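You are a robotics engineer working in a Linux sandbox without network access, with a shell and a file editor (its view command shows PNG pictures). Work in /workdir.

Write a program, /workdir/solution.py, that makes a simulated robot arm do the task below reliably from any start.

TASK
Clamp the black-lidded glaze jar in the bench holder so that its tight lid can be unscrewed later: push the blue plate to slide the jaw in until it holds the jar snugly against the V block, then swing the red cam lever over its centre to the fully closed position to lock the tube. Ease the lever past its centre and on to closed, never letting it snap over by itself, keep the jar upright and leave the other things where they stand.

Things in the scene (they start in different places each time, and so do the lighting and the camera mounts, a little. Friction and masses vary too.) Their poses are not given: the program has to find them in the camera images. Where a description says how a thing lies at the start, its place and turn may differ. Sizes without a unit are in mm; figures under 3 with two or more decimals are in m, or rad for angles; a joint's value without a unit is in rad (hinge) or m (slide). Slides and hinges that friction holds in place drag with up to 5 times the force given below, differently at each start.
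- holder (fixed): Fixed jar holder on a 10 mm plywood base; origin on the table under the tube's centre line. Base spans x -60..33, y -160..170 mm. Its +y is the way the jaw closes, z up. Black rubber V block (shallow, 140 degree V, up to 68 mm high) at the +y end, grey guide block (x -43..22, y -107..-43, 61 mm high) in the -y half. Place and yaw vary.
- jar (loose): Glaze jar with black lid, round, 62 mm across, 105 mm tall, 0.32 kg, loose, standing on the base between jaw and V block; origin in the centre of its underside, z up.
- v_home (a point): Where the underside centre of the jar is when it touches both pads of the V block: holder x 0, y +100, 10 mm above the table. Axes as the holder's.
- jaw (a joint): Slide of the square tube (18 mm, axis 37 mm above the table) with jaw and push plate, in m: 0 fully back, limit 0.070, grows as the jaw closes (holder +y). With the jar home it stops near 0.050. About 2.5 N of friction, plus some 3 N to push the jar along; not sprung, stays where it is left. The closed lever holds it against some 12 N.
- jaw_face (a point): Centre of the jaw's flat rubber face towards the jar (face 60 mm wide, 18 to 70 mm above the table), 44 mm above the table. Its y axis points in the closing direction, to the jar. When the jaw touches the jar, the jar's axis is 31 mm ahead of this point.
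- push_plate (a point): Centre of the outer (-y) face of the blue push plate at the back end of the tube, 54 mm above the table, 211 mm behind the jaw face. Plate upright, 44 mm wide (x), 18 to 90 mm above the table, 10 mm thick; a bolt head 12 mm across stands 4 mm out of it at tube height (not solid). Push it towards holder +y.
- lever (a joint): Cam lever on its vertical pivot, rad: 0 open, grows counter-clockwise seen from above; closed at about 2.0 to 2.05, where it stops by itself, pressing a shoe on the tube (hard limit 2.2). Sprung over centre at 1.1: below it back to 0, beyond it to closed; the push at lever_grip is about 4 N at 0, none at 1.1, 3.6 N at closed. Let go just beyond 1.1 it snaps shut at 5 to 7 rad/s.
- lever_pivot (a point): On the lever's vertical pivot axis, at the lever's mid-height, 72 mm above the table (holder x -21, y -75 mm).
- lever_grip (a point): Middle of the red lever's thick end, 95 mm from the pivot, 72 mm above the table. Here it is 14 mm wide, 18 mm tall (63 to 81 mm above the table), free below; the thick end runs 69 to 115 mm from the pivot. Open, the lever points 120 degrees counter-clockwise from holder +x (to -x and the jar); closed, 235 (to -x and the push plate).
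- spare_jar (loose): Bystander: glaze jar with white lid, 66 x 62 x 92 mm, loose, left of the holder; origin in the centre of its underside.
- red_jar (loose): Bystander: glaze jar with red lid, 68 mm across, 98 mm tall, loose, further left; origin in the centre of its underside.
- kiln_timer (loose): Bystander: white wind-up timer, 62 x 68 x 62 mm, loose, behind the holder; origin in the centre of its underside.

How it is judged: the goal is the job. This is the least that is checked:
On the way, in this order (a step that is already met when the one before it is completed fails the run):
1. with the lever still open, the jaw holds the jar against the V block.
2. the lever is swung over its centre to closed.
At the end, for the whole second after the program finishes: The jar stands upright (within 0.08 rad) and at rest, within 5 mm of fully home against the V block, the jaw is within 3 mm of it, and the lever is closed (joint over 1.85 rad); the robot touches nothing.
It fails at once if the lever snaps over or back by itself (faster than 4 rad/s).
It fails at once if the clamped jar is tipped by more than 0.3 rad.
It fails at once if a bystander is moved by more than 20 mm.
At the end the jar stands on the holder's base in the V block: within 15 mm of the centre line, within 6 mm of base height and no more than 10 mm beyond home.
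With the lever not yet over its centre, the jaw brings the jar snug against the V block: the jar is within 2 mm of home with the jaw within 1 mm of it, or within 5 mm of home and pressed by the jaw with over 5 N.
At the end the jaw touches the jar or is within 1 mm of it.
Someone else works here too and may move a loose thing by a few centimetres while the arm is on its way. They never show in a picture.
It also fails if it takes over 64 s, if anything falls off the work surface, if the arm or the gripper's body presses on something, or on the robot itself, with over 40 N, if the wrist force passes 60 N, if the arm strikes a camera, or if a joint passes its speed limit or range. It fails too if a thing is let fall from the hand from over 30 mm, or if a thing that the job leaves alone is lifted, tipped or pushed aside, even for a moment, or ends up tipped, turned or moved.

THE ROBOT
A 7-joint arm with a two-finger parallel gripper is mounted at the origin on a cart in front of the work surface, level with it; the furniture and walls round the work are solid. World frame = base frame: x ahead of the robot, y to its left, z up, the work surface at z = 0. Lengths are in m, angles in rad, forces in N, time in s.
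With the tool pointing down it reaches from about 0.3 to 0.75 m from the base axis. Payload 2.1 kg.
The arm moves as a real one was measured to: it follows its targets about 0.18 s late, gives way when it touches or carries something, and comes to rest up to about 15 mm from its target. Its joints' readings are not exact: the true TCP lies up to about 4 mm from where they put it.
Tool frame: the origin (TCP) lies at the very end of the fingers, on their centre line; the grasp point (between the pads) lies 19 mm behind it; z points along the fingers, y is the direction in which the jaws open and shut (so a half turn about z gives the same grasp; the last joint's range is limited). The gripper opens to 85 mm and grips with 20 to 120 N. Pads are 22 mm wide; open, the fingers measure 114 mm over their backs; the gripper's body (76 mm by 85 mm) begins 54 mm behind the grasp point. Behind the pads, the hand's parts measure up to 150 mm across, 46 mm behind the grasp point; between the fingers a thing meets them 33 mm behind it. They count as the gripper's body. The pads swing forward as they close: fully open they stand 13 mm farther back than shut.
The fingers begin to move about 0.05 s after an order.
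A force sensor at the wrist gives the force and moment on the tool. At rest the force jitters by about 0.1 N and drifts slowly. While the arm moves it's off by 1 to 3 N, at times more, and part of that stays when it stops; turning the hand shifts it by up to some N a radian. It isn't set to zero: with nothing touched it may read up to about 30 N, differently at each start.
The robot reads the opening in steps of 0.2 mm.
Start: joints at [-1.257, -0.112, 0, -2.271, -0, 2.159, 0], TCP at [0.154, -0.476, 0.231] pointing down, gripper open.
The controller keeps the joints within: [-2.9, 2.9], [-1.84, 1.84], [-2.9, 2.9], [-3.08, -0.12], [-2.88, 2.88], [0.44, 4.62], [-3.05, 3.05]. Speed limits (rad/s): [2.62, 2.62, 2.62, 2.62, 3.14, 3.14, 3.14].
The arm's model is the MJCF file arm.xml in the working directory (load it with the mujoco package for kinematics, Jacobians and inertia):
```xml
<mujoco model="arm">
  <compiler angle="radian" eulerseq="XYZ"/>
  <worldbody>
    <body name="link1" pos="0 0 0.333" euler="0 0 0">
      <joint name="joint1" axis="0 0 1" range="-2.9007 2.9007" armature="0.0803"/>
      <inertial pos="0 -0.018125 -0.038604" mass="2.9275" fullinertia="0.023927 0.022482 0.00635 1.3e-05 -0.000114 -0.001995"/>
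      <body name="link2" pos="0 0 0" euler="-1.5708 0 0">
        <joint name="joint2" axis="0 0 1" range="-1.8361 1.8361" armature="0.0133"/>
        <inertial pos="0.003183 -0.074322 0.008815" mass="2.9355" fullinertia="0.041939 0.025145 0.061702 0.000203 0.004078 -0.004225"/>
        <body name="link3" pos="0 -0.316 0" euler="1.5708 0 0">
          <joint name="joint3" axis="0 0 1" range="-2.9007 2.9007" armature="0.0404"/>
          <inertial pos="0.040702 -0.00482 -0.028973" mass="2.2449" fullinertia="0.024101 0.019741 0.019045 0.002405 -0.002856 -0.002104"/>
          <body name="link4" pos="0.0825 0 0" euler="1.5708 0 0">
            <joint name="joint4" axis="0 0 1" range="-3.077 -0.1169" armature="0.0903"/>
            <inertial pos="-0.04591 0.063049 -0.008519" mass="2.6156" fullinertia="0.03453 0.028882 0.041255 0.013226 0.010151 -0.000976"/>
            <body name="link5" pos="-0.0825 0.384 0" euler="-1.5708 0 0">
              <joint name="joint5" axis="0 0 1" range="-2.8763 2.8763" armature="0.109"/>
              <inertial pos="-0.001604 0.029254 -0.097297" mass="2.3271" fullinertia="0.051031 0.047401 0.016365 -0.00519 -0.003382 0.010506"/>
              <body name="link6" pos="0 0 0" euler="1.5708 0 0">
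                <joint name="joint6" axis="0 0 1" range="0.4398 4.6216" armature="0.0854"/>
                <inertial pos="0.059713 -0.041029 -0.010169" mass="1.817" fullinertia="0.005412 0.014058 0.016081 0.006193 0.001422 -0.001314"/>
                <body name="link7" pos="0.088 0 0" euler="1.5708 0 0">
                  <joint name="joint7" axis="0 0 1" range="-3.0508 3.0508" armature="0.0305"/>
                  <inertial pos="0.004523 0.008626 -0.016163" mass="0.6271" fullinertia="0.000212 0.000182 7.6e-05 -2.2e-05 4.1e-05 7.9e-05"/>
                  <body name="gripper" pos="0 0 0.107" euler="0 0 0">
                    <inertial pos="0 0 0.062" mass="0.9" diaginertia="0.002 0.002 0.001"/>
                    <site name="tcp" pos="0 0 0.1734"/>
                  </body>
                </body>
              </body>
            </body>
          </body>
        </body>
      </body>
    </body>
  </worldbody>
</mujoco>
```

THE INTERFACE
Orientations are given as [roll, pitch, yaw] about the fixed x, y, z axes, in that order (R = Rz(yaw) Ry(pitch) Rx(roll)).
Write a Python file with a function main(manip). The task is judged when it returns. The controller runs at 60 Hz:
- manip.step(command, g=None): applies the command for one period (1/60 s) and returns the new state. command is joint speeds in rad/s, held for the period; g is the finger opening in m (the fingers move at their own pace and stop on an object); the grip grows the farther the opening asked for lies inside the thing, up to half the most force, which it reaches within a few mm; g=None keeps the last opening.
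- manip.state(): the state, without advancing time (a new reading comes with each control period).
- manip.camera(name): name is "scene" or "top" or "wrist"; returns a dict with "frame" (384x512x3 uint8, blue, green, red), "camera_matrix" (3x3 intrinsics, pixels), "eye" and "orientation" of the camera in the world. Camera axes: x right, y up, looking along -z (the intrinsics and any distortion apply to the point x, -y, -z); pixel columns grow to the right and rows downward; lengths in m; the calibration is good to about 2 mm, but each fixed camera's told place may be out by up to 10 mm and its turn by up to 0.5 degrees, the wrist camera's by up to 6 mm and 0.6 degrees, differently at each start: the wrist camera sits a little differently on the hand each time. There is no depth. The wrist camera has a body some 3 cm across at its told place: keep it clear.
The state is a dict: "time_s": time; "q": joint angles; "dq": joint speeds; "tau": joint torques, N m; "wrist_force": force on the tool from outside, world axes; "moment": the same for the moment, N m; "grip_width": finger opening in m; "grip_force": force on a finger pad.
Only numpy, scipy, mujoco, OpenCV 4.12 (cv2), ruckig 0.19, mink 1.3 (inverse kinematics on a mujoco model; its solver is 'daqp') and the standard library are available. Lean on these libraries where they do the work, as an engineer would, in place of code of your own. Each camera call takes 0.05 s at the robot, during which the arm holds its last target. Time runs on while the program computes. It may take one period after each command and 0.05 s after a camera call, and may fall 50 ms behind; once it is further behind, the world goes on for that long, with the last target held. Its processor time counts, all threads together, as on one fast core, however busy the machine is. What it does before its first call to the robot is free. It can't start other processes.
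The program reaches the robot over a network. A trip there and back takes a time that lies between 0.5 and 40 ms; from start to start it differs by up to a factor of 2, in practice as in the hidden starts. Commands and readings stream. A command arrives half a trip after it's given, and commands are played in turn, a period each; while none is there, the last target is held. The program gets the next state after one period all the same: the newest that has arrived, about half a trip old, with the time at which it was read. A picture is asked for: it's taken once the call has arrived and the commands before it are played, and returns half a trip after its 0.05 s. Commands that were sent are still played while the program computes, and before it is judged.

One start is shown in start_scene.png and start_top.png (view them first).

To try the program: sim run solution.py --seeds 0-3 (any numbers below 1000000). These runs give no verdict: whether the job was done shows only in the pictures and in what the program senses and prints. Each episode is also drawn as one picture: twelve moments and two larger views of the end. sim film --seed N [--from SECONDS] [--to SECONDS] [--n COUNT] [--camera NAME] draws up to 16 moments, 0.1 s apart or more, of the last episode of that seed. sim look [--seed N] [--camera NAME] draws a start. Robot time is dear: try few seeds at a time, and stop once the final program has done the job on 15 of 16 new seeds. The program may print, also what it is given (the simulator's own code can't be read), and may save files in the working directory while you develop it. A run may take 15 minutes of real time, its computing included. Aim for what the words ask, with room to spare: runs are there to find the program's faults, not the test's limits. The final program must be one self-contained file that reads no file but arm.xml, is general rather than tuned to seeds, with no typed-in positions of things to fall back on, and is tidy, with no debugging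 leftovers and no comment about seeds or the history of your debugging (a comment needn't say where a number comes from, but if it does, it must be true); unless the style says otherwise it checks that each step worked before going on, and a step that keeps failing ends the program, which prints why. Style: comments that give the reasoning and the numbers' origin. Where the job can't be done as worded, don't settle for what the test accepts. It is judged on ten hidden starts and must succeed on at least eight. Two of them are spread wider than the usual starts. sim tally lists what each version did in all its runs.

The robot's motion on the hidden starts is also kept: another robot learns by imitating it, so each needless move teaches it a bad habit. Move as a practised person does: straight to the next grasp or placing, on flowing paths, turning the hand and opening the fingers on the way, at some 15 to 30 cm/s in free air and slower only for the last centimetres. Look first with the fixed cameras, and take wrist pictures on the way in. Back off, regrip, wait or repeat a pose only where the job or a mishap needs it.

View /workdir/start_scene.png

View /workdir/start_top.png

```bash
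cd /workdir; ls -la; sim --help; sim run --help; sim look --help; sim film --help; nproc
```

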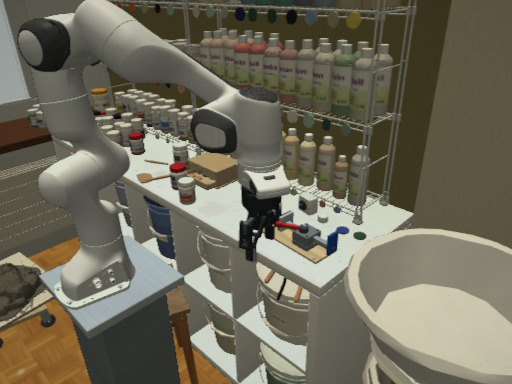

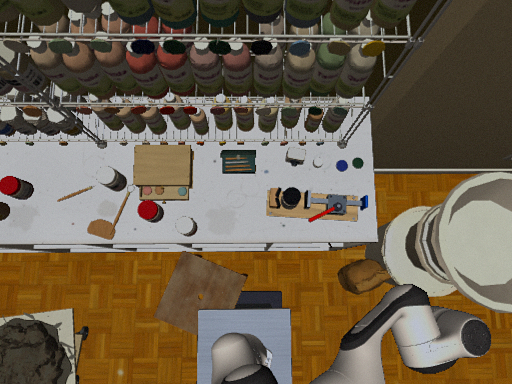

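```text
total 644
drwxr-xr-x  3 agent agent   4096 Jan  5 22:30 .
drwxr-xr-x 23 root  root    4096 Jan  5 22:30 ..
-rw-r--r--  1 agent agent   2522 Jan  1  1970 arm.xml
drwxr-xr-x  2 agent agent   4096 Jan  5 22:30 pics
-rw-r--r--  1 agent agent 277721 Jan  1  1970 start_scene.png
-rw-r--r--  1 agent agent 362324 Jan  1  1970 start_top.png
usage: sim [-h] {run,look,film,tally} ...

positional arguments:
  {run,look,film,tally}

options:
  -h, --help            show this help message and exit
usage: sim run [-h] [--seeds SEEDS] [--film] program

positional arguments:
  program

options:
  -h, --help     show this help message and exit
  --seeds SEEDS
  --film
usage: sim look [-h] [--seed SEED] [--camera CAMERA]

options:
  -h, --help       show this help message and exit
  --seed SEED
  --camera CAMERA
usage: sim film [-h] [--seed SEED] [--from START] [--to STOP] [--n N]
                [--camera CAMERA]

options:
  -h, --help       show this help message and exit
  --seed SEED
  --from START
  --to STOP
  --n N
  --camera CAMERA
4
```

```bash
cd /workdir; for s in 0 1 2 3 4 5 6 7; do sim look --seed $s --camera top; done; sim look --seed 0 --camera wrist; ls pics
mkdir -p dev; cat > dev/p0.py <<'E'
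import numpy as np, pickle
def main(m):
    s=m.state(); print(s)
    d={}
    for n in ['top','scene','wrist']:
        c=m.camera(n); d[n]=c
        print(n,{k:v for k,v in c.items() if k!='frame'})
    import time
    pickle.dump((s,d),open('/workdir/dev/start_%d.pkl'%int(time.time()*1000),'wb'))
E
sim run dev/p0.py --seeds 0; ls dev pics
```

```text
picture: /workdir/pics/look_1.png
picture: /workdir/pics/look_2.png
picture: /workdir/pics/look_3.png
picture: /workdir/pics/look_4.png
picture: /workdir/pics/look_5.png
picture: /workdir/pics/look_6.png
picture: /workdir/pics/look_7.png
picture: /workdir/pics/look_8.png
picture: /workdir/pics/look_9.png
look_1.png
look_2.png
look_3.png
look_4.png
look_5.png
look_6.png
look_7.png
look_8.png
look_9.png
seed 0: ran (1.52 s)
  peaks (forces smoothed over 0.04 s; joint_speed as a share of its limit): {'wrist_N': 0.06, 'joint_speed': 0.0}
  printed:
    {'time_s': 0.0, 'q': array([-1.25701379e+00, -1.12659983e-01,  4.65947507e-05, -2.27007071e+00,
           -5.20411404e-08,  2.15909293e+00,  2.62619059e-05]), 'dq': array([-9.50576566e-04,  8.58756240e-05, -7.47736640e-04, -6.84956684e-05,
            5.91436193e-04,  9.78748943e-04, -5.30387243e-04]), 'tau': array([-9.97588862e-03, -2.64551134e+01, -9.05282783e-02,  2.26968581e+01,
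            6.63521086e-01,  2.34666300e+00,  1.63933556e-01]), 'wrist_force': array([  4.15781539,   8.09634675, -13.56808002]), 'moment': array([ 0.26746401, -0.0105971 ,  0.07450765]), 'grip_force': 0.0, 'grip_width': 0.0855}
    top {'camera_matrix': array([[385.5634126 ,   0.        , 262.68772897],
           [  0.        , 385.5634126 , 196.3066029 ],
           [  0.        ,   0.        ,   1.        ]]), 'eye': array([ 0.3043577 , -0.02981514,  1.36484571]), 'orientation': array([ 0.18939161, -0.00205517, -1.57105931])}
    scene {'camera_matrix': array([[417.48918969,   0.        , 251.88937165],
           [  0.        , 417.48918969, 193.65455682],
           [  0.        ,   0.        ,   1.        ]]), 'eye': array([-0.37842179, -1.02366426,  0.76293758]), 'orientation': array([ 1.0894535 ,  0.0321971 , -0.77224172])}
    wrist {'camera_matrix': array([[429.54272036,   0.        , 253.76153341],
           [  0.        , 429.54272036, 189.83763942],
           [  0.        ,   0.        ,   1.        ]]), 'eye': array([ 0.11618676, -0.40247057,  0.37535433]), 'orientation': array([-3.23104247e-01,  1.85995657e-04,  3.12578738e-01])}
1 run
dev:
p0.py
start_1799188471540.pkl

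pics:
look_1.png
look_2.png
look_3.png
look_4.png
look_5.png
look_6.png
look_7.png
look_8.png
look_9.png
```

```bash
cd /workdir; python3 -c "
import cv2,numpy as np
ims=[cv2.imread(f'pics/look_{i}.png') for i in range(1,9)]
print(ims[0].shape)
c=[cv2.resize(i[130:260,220:400],None,fx=4,fy=4,interpolation=cv2.INTER_CUBIC) for i in ims]
cv2.imwrite('dev/a.png',np.vstack([np.hstack(c[i:i+2]) for i in range(0,8,2)]))
"
```

View /workdir/dev/a.png

View /workdir/pics/look_9.png

```text
(384, 512, 3)
```

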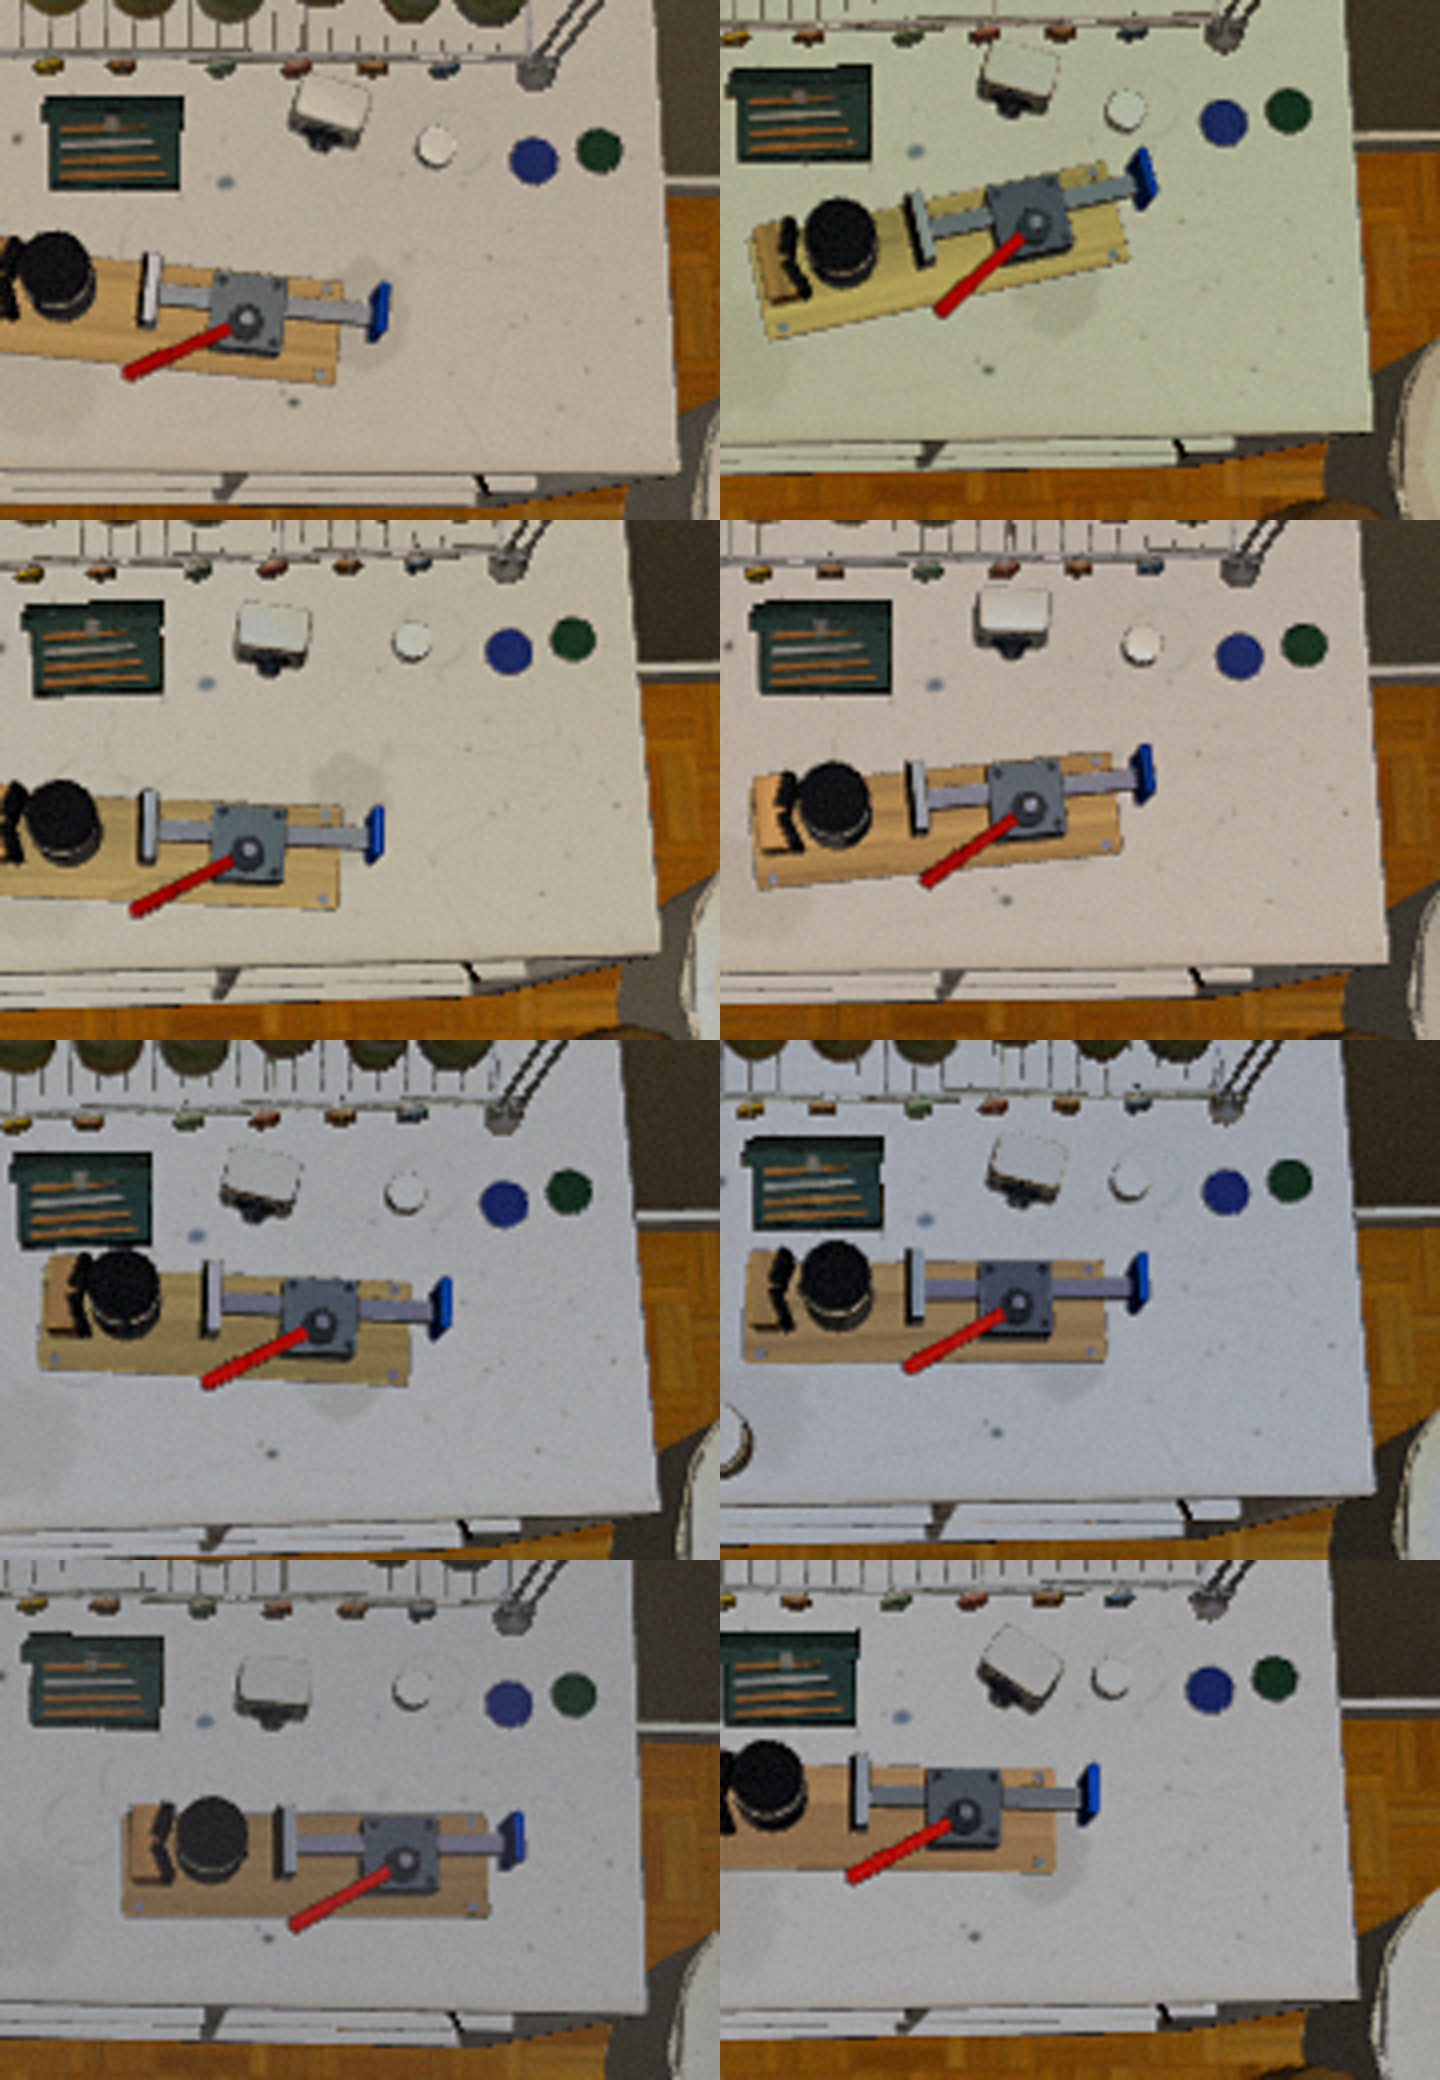

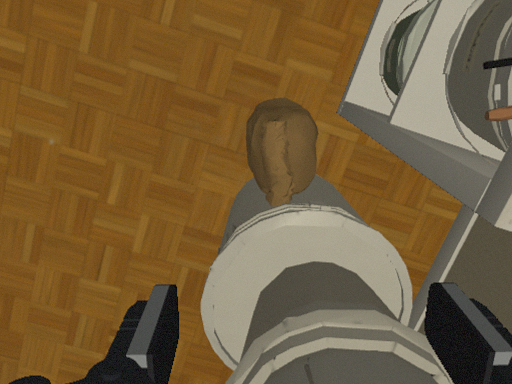

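```bash
cd /workdir; cat > dev/lib.py <<'E'
import numpy as np, mujoco, cv2, pickle
from scipy.spatial.transform import Rotation as Rot
M=mujoco.MjModel.from_xml_path('/workdir/arm.xml'); D=mujoco.MjData(M)
def fk(q):
    D.qpos[:]=q; mujoco.mj_kinematics(M,D); mujoco.mj_comPos(M,D)
    J=np.zeros((6,7)); mujoco.mj_jacSite(M,D,J[:3],J[3:],0)
    return D.site_xpos[0].copy(),D.site_xmat[0].reshape(3,3).copy(),J
def down(h): return Rot.from_euler('xyz',[np.pi,0,h]).as_matrix()
def Rc(c): return Rot.from_euler('xyz',c['orientation']).as_matrix()@np.diag([1,-1,-1])
def back(c,uv,z):
    uv=np.atleast_2d(uv); d=np.c_[uv,np.ones(len(uv))]@np.linalg.inv(c['camera_matrix']).T@Rc(c).T
    return c['eye']+d*((z-c['eye'][2])/d[:,2:])
def proj(c,P):
    p=(np.atleast_2d(P)-c['eye'])@Rc(c)@c['camera_matrix'].T
    return p[:,:2]/p[:,2:]
E
cd dev; mv start_*.pkl s0.pkl; python3 -c "
from lib import *
s,d=pickle.load(open('s0.pkl','rb'));c=d['top']
print('piv',back(c,[220+247/4,130+318/4],.085),'tip',back(c,[220+125/4,130+375/4],.075),'plate',back(c,[220+384/4,130+308/4],.09))
for z in [0,.1,.2,.3]: print(z,back(c,[[440,240],[500,173],[500,308]],z)[:,:2].round(2).tolist(),back(d['scene'],[[348,275],[430,234]],z)[:,:2].round(2).tolist())
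p,R,J=fk(s['q']);print(R.T@(d['wrist']['eye']-p),R.T@Rc(d['wrist']))
"
```

```text
piv [[ 0.50458581 -0.09651277  0.085     ]] tip [[0.45770716 0.00592696 0.075     ]] plate [[ 0.51228174 -0.21107651  0.09      ]]
0 [[0.41, -0.66], [0.65, -0.9], [0.18, -0.84]] [[0.46, -0.52], [0.82, -0.59]]
0.1 [[0.4, -0.61], [0.63, -0.84], [0.19, -0.78]] [[0.35, -0.59], [0.66, -0.65]]
0.2 [[0.39, -0.57], [0.6, -0.77], [0.2, -0.72]] [[0.24, -0.65], [0.5, -0.71]]
0.3 [[0.39, -0.52], [0.58, -0.71], [0.21, -0.66]] [[0.13, -0.72], [0.35, -0.76]]
[-0.08147156  0.0137371  -0.14332516] [[ 1.22437729e-03  9.48786490e-01  3.15915648e-01]
 [-9.99999232e-01  1.10161215e-03  5.67181860e-04]
 [ 1.90117970e-04 -3.15916100e-01  9.48787111e-01]]
```

```bash
cd /workdir; (cat dev/lib.py | sed "s#/workdir/arm.xml#arm.xml#"; cat <<'E'
def main(m):
    s=m.state(); qc=s['q'].copy(); log=[]; pics=[]
    pics.append((s,m.camera('top')));pics.append((s,m.camera('wrist')))
    p,R,_=fk(qc); cur=np.r_[p,np.arctan2(R[1,0],R[0,0])]
    for goal,T,g in [([.5,-.23,.2,-1.6],2,.085),([.51,-.24,.13,-1.6],1,0),([.51,-.245,.07,-1.6],1,0),([.5,-.23,.15,-1.5],1,.045),([.48,-.1,.16,-1.3],1,.045),([.465,-.01,.15,-1.13],1,.045),([.465,-.01,.11,-1.13],.8,.045)]:
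        goal=np.array(goal); n=int(T*60)
        for i in range(n+40):
            u=min(1,(i+1)/n); u=u**3*(10-15*u+6*u*u); x=cur+(goal-cur)*u
            p,R,J=fk(qc); e=np.r_[x[:3]-p,Rot.from_matrix(down(x[3])@R.T).as_rotvec()]
            dq=np.linalg.pinv(J)@e; qc=qc+dq
            s=m.step(dq*60,g); log.append((s,qc.copy()))
        cur=goal; c=m.camera('wrist'); pics.append((m.state(),c))
        p,R,_=fk(s['q']); print(((p-goal[:3])*1e3).round(1),Rot.from_matrix(down(x[3])@R.T).as_rotvec().round(3))
    pickle.dump((log,pics),open('/workdir/dev/sv.pkl','wb'))
E
) > dev/p1.py; sim run dev/p1.py --seeds 0; cd dev; python3 -c "
from lib import *
log,pics=pickle.load(open('sv.pkl','rb'))
f=[c['frame'] for s,c in pics]
cv2.imwrite('a.png',np.vstack([np.hstack(f[i:i+3]) for i in (0,3,6)]))
import matplotlib"
```

View /workdir/dev/a.png

```text
seed 0: ran (14.46 s)
  peaks (forces smoothed over 0.04 s; joint_speed as a share of its limit): {'wrist_N': 1.31, 'joint_speed': 0.35}
  printed:
    [-5.1  3.5 -0.4] [-0.006  0.007 -0.009]
    [-5.1  5.6 -1. ] [-0.017 -0.004 -0.009]
    [-2.4  4.6  0.8] [-0.019 -0.004 -0.008]
    [ 5.8 -3.2 -1.2] [ 0.019 -0.002  0.016]
    [ 4.4  1.5 -1.4] [ 0.007 -0.017  0.014]
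    [ 4.5  1.2 -2.1] [ 0.003 -0.017  0.015]
    [-0.6  3.1  2.2] [-0.013 -0.008 -0.008]
seed 0 drawn, picture: /workdir/pics/film_2_0.png
1 run
Traceback (most recent call last):
  File "<string>", line 6, in <module>
    import matplotlib
ModuleNotFoundError: No module named 'matplotlib'
```

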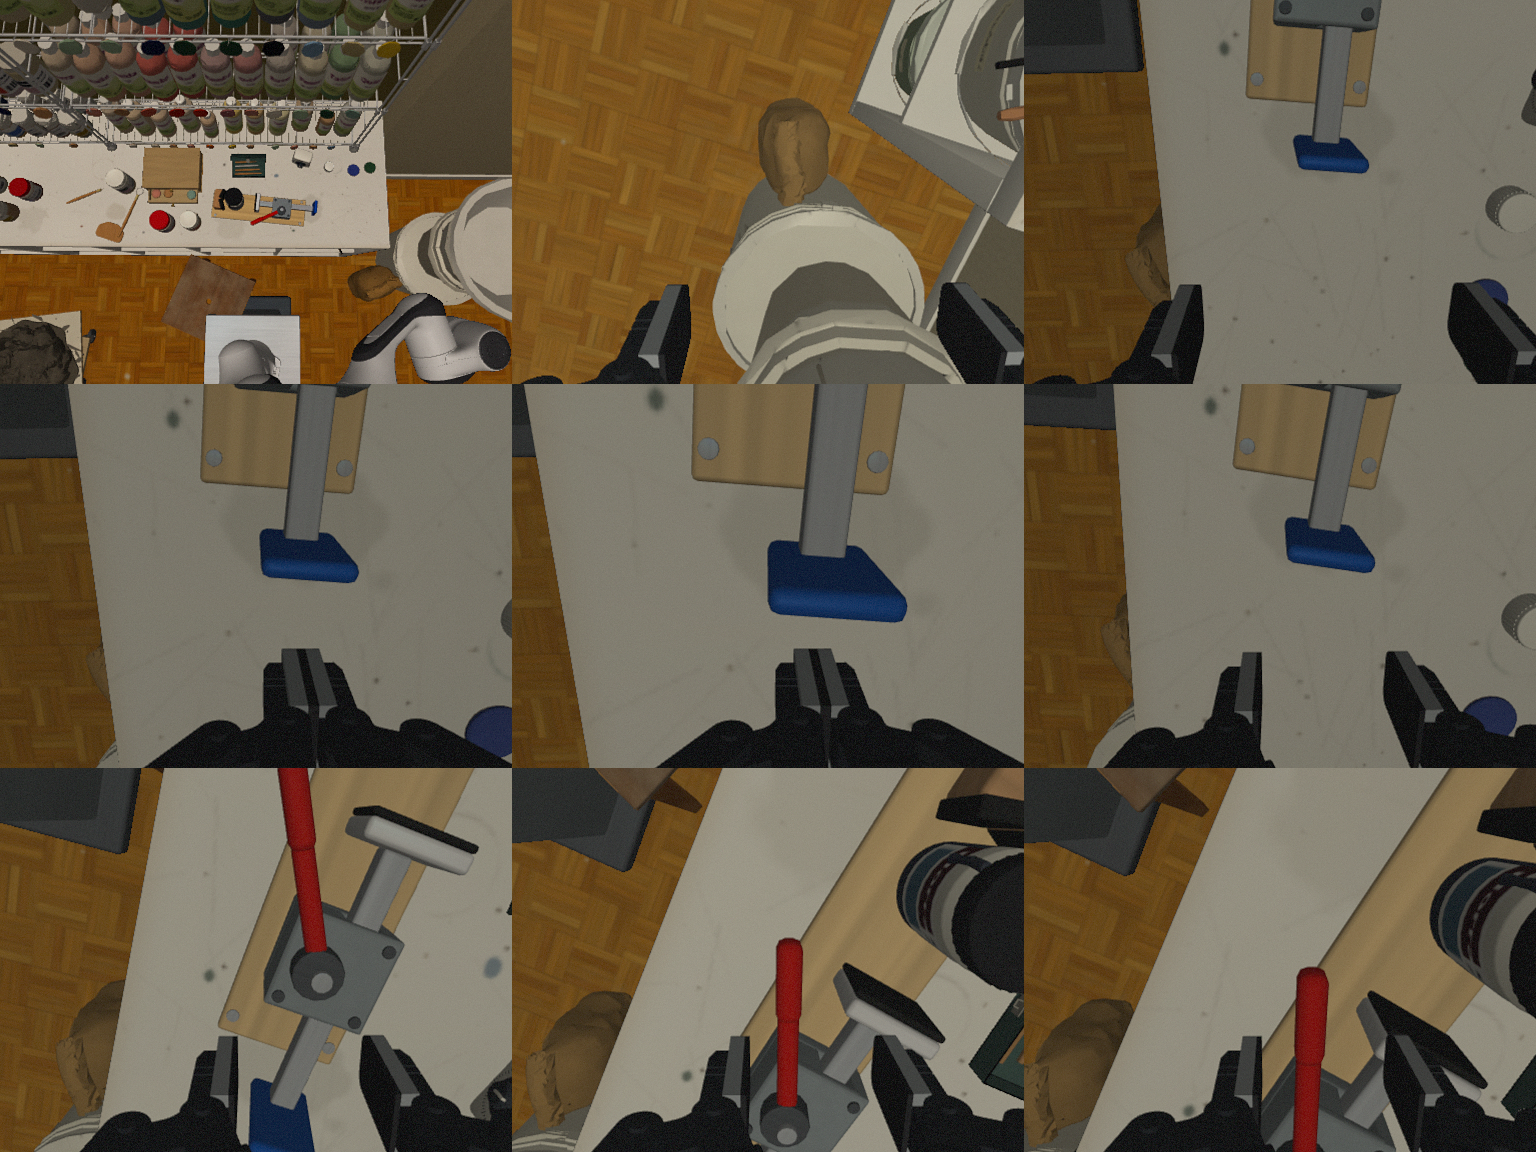

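```bash
cd /workdir/dev; cat > id.py <<'E'
from lib import *
np.set_printoptions(precision=3,suppress=True,linewidth=170)
log,pics=pickle.load(open('sv.pkl','rb'))
q=np.array([s['q'] for s,_ in log]);dq=np.array([s['dq'] for s,_ in log]);tau=np.array([s['tau'] for s,_ in log]);qc=np.array([c for _,c in log]);t=np.array([s['time_s'] for s,_ in log])
G=[]
for a in q:
    D.qpos[:]=a;D.qvel[:]=0;mujoco.mj_forward(M,D);G.append(D.qfrc_bias.copy())
u=tau-np.array(G)
for d in (0,2,3,4,5,6,8):
    e=np.roll(qc,d,0)-q; out=[]
    for j in range(7):
        A=np.c_[e[20:,j],dq[20:,j],np.ones(len(q)-20)];x,r,*_=np.linalg.lstsq(A,u[20:,j],rcond=None);out.append([*x[:2],np.sqrt(r[0]/len(A))])
    print(d,np.array(out).T)
e=qc-q
for j in range(7):
    A=np.c_[dq[:,j],np.tanh(dq[:,j]/.01),np.ones(len(q))];k=abs(dq[:,j])>.02
    x,r,*_=np.linalg.lstsq(A[k],e[k,j],rcond=None);print(j,x,np.sqrt(r/k.sum()))
for i in range(0,470,8):
    p,R,_=fk(q[i]);print(round(t[i],3),fk(qc[i])[0]*1e3,(p-fk(qc[max(0,i-11)])[0])*1e3,log[i][0]['wrist_force']-log[0][0]['wrist_force'],round(log[i][0]['grip_width'],4))
for s,c in pics[1:]:
    p,R,_=fk(s['q']);print(R.T@(c['eye']-p)*1e3,Rot.from_matrix(R.T@Rc(c)).as_rotvec(),s['grip_width'])
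c=[cv2.resize(np.clip(pics[i][1]['frame'][y:y+160,x:x+240]*1.8,0,255).astype('u1'),None,fx=4,fy=4,interpolation=cv2.INTER_NEAREST) for i,x,y in [(4,180,150),(5,180,220),(7,180,160),(7,180,224)]]
cv2.imwrite('a.png',np.vstack([np.hstack(c[:2]),np.hstack(c[2:])]))
E
python3 id.py
```

View /workdir/dev/a.png

```text
0 [[ 58.666  38.493  65.887  33.291  30.835   8.832  13.886]
 [ -9.851  -6.696 -10.796  -6.205  -4.561  -0.155  -2.671]
 [  0.481   0.435   0.453   0.639   0.275   0.227   0.112]]
2 [[58.463 42.5   68.297 37.799 32.918 10.877 14.436]
 [-8.115 -6.982 -9.254 -6.991 -4.528 -0.398 -2.344]
 [ 0.531  0.468  0.508  0.602  0.221  0.219  0.072]]
3 [[57.704 44.088 68.252 39.793 33.693 11.947 14.582]
 [-7.128 -6.903 -8.219 -7.174 -4.343 -0.484 -2.138]
 [ 0.557  0.499  0.539  0.587  0.199  0.215  0.058]]
4 [[56.587 45.217 67.425 41.488 34.273 12.994 14.657]
 [-6.1   -6.639 -7.065 -7.181 -4.048 -0.531 -1.911]
 [ 0.582  0.538  0.57   0.574  0.182  0.211  0.052]]
5 [[55.202 45.759 65.96  42.808 34.654 13.969 14.672]
 [-5.061 -6.175 -5.849 -6.998 -3.651 -0.53  -1.671]
 [ 0.606  0.582  0.6    0.565  0.173  0.207  0.053]]
6 [[53.649 45.626 64.065 43.709 34.848 14.826 14.642]
 [-4.034 -5.512 -4.623 -6.626 -3.164 -0.475 -1.421]
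 [ 0.627  0.631  0.627  0.56   0.172  0.204  0.06 ]]
8 [[50.432 43.319 59.922 44.258 34.758 16.078 14.498]
 [-2.089 -3.712 -2.298 -5.394 -1.983 -0.207 -0.911]
 [ 0.663  0.728  0.669  0.563  0.189  0.199  0.08 ]]
0 [ 0.147  0.016 -0.006] [0.01]
1 [ 0.178  0.03  -0.008] [0.022]
2 [ 0.165  0.011 -0.006] [0.01]
3 [ 0.249  0.025 -0.   ] [0.018]
4 [0.19  0.027 0.005] [0.009]
5 [0.166 0.015 0.003] [0.015]
6 [ 0.195  0.036 -0.01 ] [0.011]
0.15 [ 154.478 -475.951  232.166] [-0.022 -0.015 -0.003] [0. 0. 0.] 0.0855
0.283 [ 155.775 -475.028  232.046] [-0.012 -0.014 -0.016] [ 0.076 -0.306  0.111] 0.085
0.417 [ 162.329 -470.36   231.435] [-0.274 -0.253  0.041] [-0.522 -0.205 -0.012] 0.085
0.55 [ 176.762 -460.078  230.09 ] [-1.821 -2.369  0.429] [-0.949 -0.206 -0.649] 0.085
0.683 [ 199.938 -443.568  227.931] [-3.073 -6.205  0.704] [-2.42  -0.296  0.555] 0.085
0.817 [ 231.29  -421.237  225.011] [-3.191 -9.232 -0.553] [-2.752 -1.133  0.688] 0.085
0.95 [ 269.144 -394.28   221.487] [ -2.573 -10.363  -1.445] [-1.492 -1.966 -1.009] 0.085
1.083 [ 311.047 -364.445  217.587] [ -0.884 -10.179  -1.017] [-0.594  1.027  0.825] 0.085
1.217 [ 354.092 -333.805  213.582] [ 0.221 -8.751 -0.098] [ 1.714 -0.151 -1.557] 0.085
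1.35 [ 395.247 -304.518  209.752] [-1.395 -5.705  2.386] [-0.236  1.192 -2.107] 0.085
1.483 [ 431.687 -278.593  206.36 ] [-6.341 -1.013  3.527] [1.316 0.738 1.032] 0.085
1.617 [ 461.124 -257.653  203.619] [-10.641   4.      2.964] [0.254 1.618 0.779] 0.085
1.75 [ 482.127 -242.714  201.663] [-12.022   7.324   2.817] [ 1.101  1.302 -0.359] 0.085
1.883 [ 494.453 -233.947  200.516] [-12.038   7.453   2.436] [ 1.914 -0.082 -0.328] 0.085
2.017 [ 499.373 -230.446  200.058] [-10.573   6.437   1.312] [ 1.533 -0.108  0.157] 0.085
2.15 [ 500. -230.  200.] [-8.443  5.283 -0.036] [ 1.026  0.362 -0.523] 0.085
2.283 [ 500. -230.  200.] [-6.595  4.128 -0.842] [ 1.075 -0.277  0.119] 0.085
2.417 [ 500. -230.  200.] [-5.552  3.693 -0.868] [ 1.004 -0.301 -0.317] 0.085
2.55 [ 500. -230.  200.] [-5.227  3.541 -0.537] [ 0.801 -0.573 -0.19 ] 0.085
2.683 [ 500. -230.  200.] [-5.151  3.493 -0.451] [ 0.903 -0.436 -0.087] 0.085
2.892 [ 500.    -230.     199.997] [-5.147  3.489 -0.451] [ 0.872 -0.644 -0.051] 0.085
3.025 [ 500.266 -230.266  198.137] [-5.134  3.484 -0.434] [ 0.93  -0.418  0.033] 0.0762
3.158 [ 501.416 -231.415  190.078] [-5.345  3.445 -0.112] [ 0.807 -0.366 -0.185] 0.0573
3.292 [ 503.464 -233.46   175.735] [-6.775  3.79   2.332] [ 0.887 -0.316  0.405] 0.037
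3.425 [ 505.929 -235.925  158.479] [-7.113  3.734  6.093] [ 0.405 -0.349  1.162] 0.0158
3.558 [ 508.14  -238.138  143.006] [-6.406  3.813  7.993] [ 1.556 -1.598 -0.09 ] 0.0
3.692 [ 509.54  -239.54   133.214] [-5.845  4.235  6.814] [ 1.046 -1.087  0.185] 0.0
3.825 [ 509.988 -239.988  130.081] [-5.924  4.425  3.49 ] [ 1.97  -0.771 -0.216] 0.0
3.958 [ 510. -240.  130.] [-5.97   4.707  0.088] [ 0.944 -0.181 -0.622] 0.0
4.092 [ 510. -240.  130.] [-5.697  4.889 -1.068] [ 0.879 -0.304  0.365] 0.0
4.225 [ 510. -240.  130.] [-5.241  5.307 -0.975] [ 1.097 -0.532  0.211] 0.0
4.358 [ 510. -240.  130.] [-5.092  5.554 -0.97 ] [ 1.083 -0.224  0.039] 0.0
4.492 [ 510. -240.  130.] [-5.083  5.592 -0.966] [ 0.91  -0.256 -0.104] 0.0
4.7 [ 510.    -240.025  129.695] [-5.087  5.568 -0.978] [ 0.931 -0.216  0.087] 0.0
4.833 [ 510.    -240.357  125.709] [-5.068  5.534 -0.93 ] [ 0.95  -0.405  0.078] 0.0
4.967 [ 509.999 -241.173  115.889] [-4.979  5.059  1.07 ] [ 1.118 -0.268  0.547] 0.0
5.1 [ 509.998 -242.339  101.873] [-4.444  4.234  5.543] [ 0.311 -0.189  0.052] 0.0
5.233 [ 509.998 -243.551   87.343] [-3.637  3.498  8.637] [ 1.356 -1.179  0.676] 0.0
5.367 [ 509.999 -244.481   76.211] [-3.07   3.041  8.615] [ 0.872 -0.476  0.387] 0.0
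5.5 [ 510.    -244.934   70.794] [-3.021  3.108  6.077] [ 0.243 -1.111 -0.05 ] 0.0
5.633 [ 510. -245.   70.] [-3.187  3.544  2.837] [ 0.353 -0.105 -0.369] 0.0
5.767 [ 510. -245.   70.] [-3.141  3.957  0.759] [ 1.273 -0.582 -0.235] 0.0
5.9 [ 510. -245.   70.] [-2.752  4.255  0.707] [ 1.128 -0.606  0.536] 0.0
6.033 [ 510. -245.   70.] [-2.497  4.542  0.738] [ 1.142 -0.368  0.15 ] 0.0
6.167 [ 510. -245.   70.] [-2.467  4.578  0.719] [ 0.812 -0.325  0.233] 0.0
6.383 [ 510.    -244.999   70.004] [-2.465  4.593  0.73 ] [ 1.028 -0.306  0.051] 0.0
6.517 [ 509.734 -244.601   72.129] [-2.473  4.58   0.736] [ 1.023 -0.44   0.113] 0.0095
6.65 [ 508.58  -242.871   81.337] [-2.37   4.484  0.047] [ 0.999 -0.418  0.06 ] 0.0295
6.783 [ 506.529 -239.795   97.725] [-1.013  2.905 -4.73 ] [ 0.607 -0.686 -0.792] 0.045
6.917 [ 504.064 -236.096  117.446] [  2.914  -0.191 -10.159] [-0.059 -0.601 -0.099] 0.045
7.05 [ 501.856 -232.782  135.132] [  6.119  -1.873 -12.197] [ 1.191 -1.165  0.177] 0.045
7.183 [ 500.459 -230.687  146.326] [ 8.196 -2.204 -9.672] [0.431 0.386 0.982] 0.045
7.317 [ 500.012 -230.017  149.907] [ 8.566 -2.64  -4.971] [1.341 0.286 0.743] 0.045
7.45 [ 500. -230.  150.] [ 8.118 -2.839 -0.982] [0.58  0.478 0.722] 0.045
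7.583 [ 500. -230.  150.] [ 7.58  -2.888  0.091] [ 1.461 -0.243 -0.238] 0.045
7.717 [ 500. -230.  150.] [ 6.42  -3.089 -0.765] [ 1.051 -0.045 -0.156] 0.045
7.85 [ 500. -230.  150.] [ 5.849 -3.146 -1.201] [ 0.952 -0.242 -0.123] 0.045
7.983 [ 500. -230.  150.] [ 5.815 -3.168 -1.216] [ 1.063 -0.263 -0.239] 0.045
8.192 [ 499.898 -229.339  150.051] [ 5.807 -3.149 -1.235] [ 1.082 -0.143  0.151] 0.045
[ -81.472   13.737 -143.325] [-0.253  0.252 -1.555] 0.0855
[ -81.47    13.731 -143.331] [-0.253  0.252 -1.555] 0.085
[ -81.465   13.726 -143.324] [-0.252  0.252 -1.555] 0.0
[ -81.493   13.721 -143.332] [-0.252  0.252 -1.555] 0.0
[ -81.484   13.724 -143.325] [-0.252  0.252 -1.555] 0.045
[ -81.47    13.734 -143.321] [-0.253  0.252 -1.555] 0.045
[ -81.468   13.724 -143.338] [-0.253  0.252 -1.555] 0.045
[ -81.467   13.729 -143.333] [-0.253  0.252 -1.555] 0.045
```

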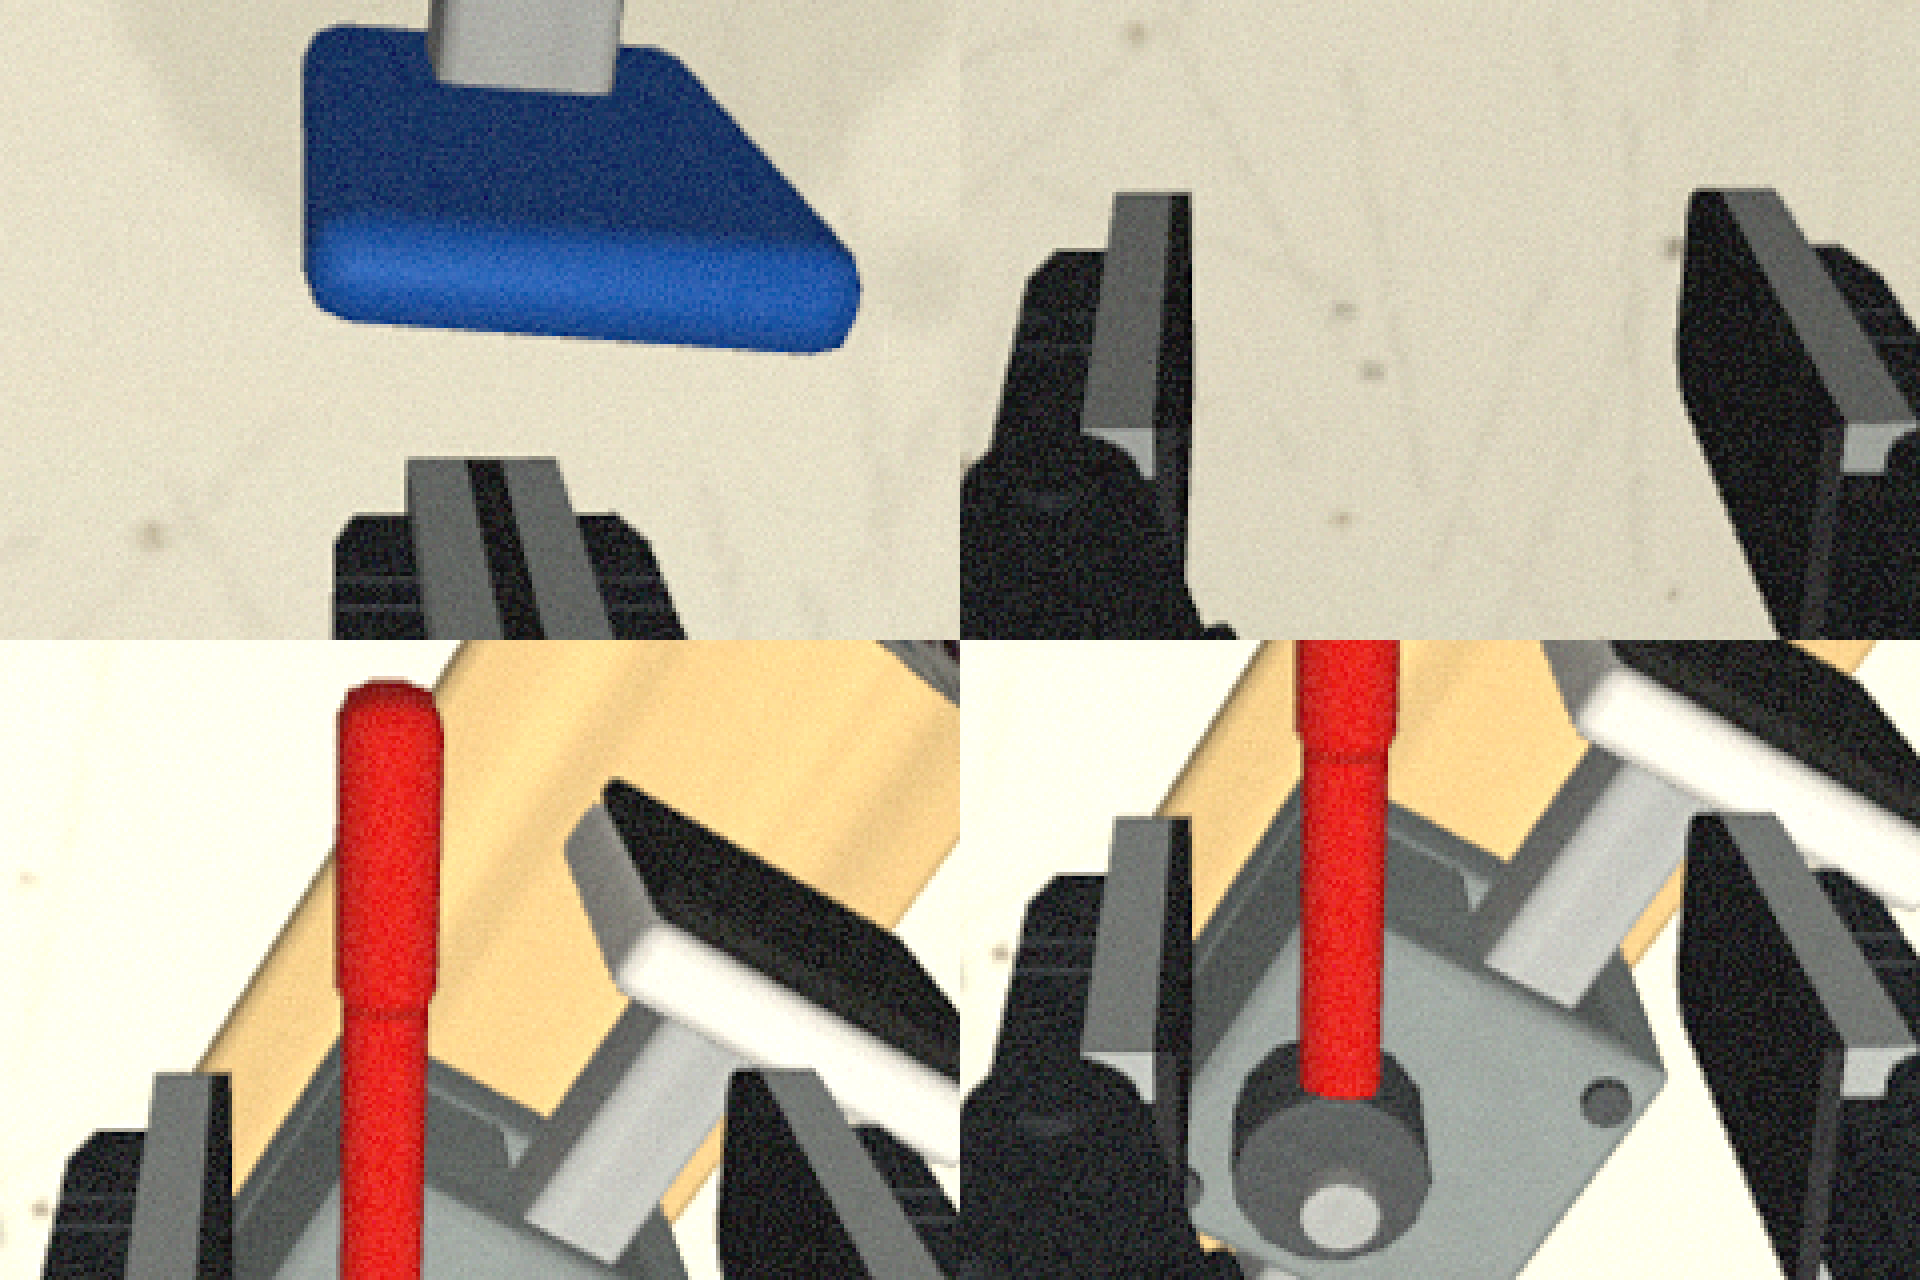

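```bash
cd /workdir/dev; cat > id2.py <<'E'
from lib import *
from scipy.signal import savgol_filter
np.set_printoptions(precision=3,suppress=True,linewidth=170)
log,pics=pickle.load(open('sv.pkl','rb'))
q=np.array([s['q'] for s,_ in log]);dq=np.array([s['dq'] for s,_ in log]);tau=np.array([s['tau'] for s,_ in log]);qc=np.array([c for _,c in log]);t=np.array([s['time_s'] for s,_ in log])
G=[];I=[];dd=savgol_filter(dq,9,2,deriv=1,delta=1/60,axis=0)
for a,v,ac in zip(q,dq,dd):
    D.qpos[:]=a;D.qvel[:]=v;mujoco.mj_forward(M,D);G.append(D.qfrc_bias.copy());r=np.zeros(7);mujoco.mj_mulM(M,D,r,ac.copy());I.append(r)
u=tau-np.array(G);Js=[fk(a)[2] for a in q]
for d in range(0,8):
    e=np.roll(qc,d,0)-q;A=[]
    for i in range(20,len(q)):
        J=Js[i];f=lambda v:np.c_[np.diag(v),J[:3].T@J[:3]@v,J[3:].T@J[3:]@v]
        A.append(np.c_[f(e[i]),-f(dq[i]),np.eye(7)])
    A=np.vstack(A);x,r,*_=np.linalg.lstsq(A,u[20:].ravel(),rcond=None);print(d,np.sqrt(r/len(A)),x[:9],x[9:18],x[18:])
fr=u-np.array(I)
for j in range(7):
    A=np.c_[dq[:,j],np.sign(dq[:,j]),np.ones(len(q))];k=abs(dq[:,j])>.015
    x,r,*_=np.linalg.lstsq(A[k],fr[k,j],rcond=None);print(j,x,np.sqrt(r/k.sum()))
s,c=pics[4];p,R,_=fk(s['q']);print(proj(c,p+R@[-.011,0,0]),180+482/4-.5,150+460/4-.5)
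s,c=pics[7];print(back(c,[[180+390/4,160+42/4],[180+387/4,160+375/4],[180+380/4,224+458/4]],.08))
E
python3 id2.py
```

```text
0 [0.254] [ 52.348  35.686  40.675  22.11   30.294  18.15   11.35  133.406   4.651] [11.531  6.413  8.597  5.23   4.451  3.134  2.605 17.746 -0.113] [-0.161  0.087 -0.216 -0.217 -0.003  0.024  0.187]
1 [0.23] [ 54.033  38.032  41.618  21.919  31.228  21.922  11.85  160.268   4.255] [11.376  6.836  8.403  5.478  4.503  3.895  2.501 20.124 -0.198] [-0.132  0.113 -0.184 -0.227 -0.006  0.004  0.188]
2 [0.208] [ 55.566  40.548  42.384  21.083  32.019  26.502  12.315 192.026   3.626] [11.083  7.247  8.099  5.582  4.44   4.741  2.372 22.563 -0.338] [-0.099  0.141 -0.148 -0.241 -0.007 -0.02   0.189]
3 [0.192] [ 56.884  43.224  42.968  19.461  32.651  31.93   12.753 228.8     2.732] [10.633  7.634  7.679  5.522  4.256  5.641  2.22  24.872 -0.532] [-0.061  0.172 -0.109 -0.259 -0.004 -0.047  0.19 ]
4 [0.187] [ 57.924  46.016  43.362  16.985  33.114  38.122  13.171 270.011   1.578] [10.013  7.973  7.138  5.294  3.949  6.532  2.051 26.75  -0.769] [-0.018  0.203 -0.066 -0.279  0.002 -0.077  0.192]
5 [0.196] [ 58.634  48.82   43.545  13.736  33.408  44.781  13.561 313.876   0.238] [ 9.219  8.228  6.474  4.924  3.525  7.313  1.864 27.775 -1.022] [ 0.027  0.236 -0.022 -0.303  0.011 -0.108  0.194]
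6 [0.22] [ 58.989  51.441  43.479  10.017  33.54   51.341  13.898 356.953  -1.126] [ 8.269  8.338  5.695  4.468  2.997  7.849  1.66  27.443 -1.251] [ 0.072  0.266  0.02  -0.326  0.022 -0.138  0.195]
7 [0.258] [ 58.998  53.58   43.136   6.365  33.53   56.985  14.144 394.174  -2.278] [ 7.195  8.228  4.826  4.003  2.387  7.997  1.439 25.305 -1.413] [ 0.112  0.292  0.057 -0.348  0.034 -0.164  0.197]
0 [-0.937  0.86  -0.371] [0.117]
1 [ 0.121  1.137 -0.211] [0.126]
2 [-0.864  0.761 -0.397] [0.083]
3 [-0.166  1.251 -0.027] [0.03]
4 [0.032 0.995 0.187] [0.014]
5 [ 0.086  0.432 -0.027] [0.024]
6 [0.009 0.523 0.008] [0.014]
[[291.302 248.439]] 300.0 264.5
[[ 0.458  0.01   0.08 ]
 [ 0.478 -0.033  0.08 ]
 [ 0.5   -0.083  0.08 ]]
```

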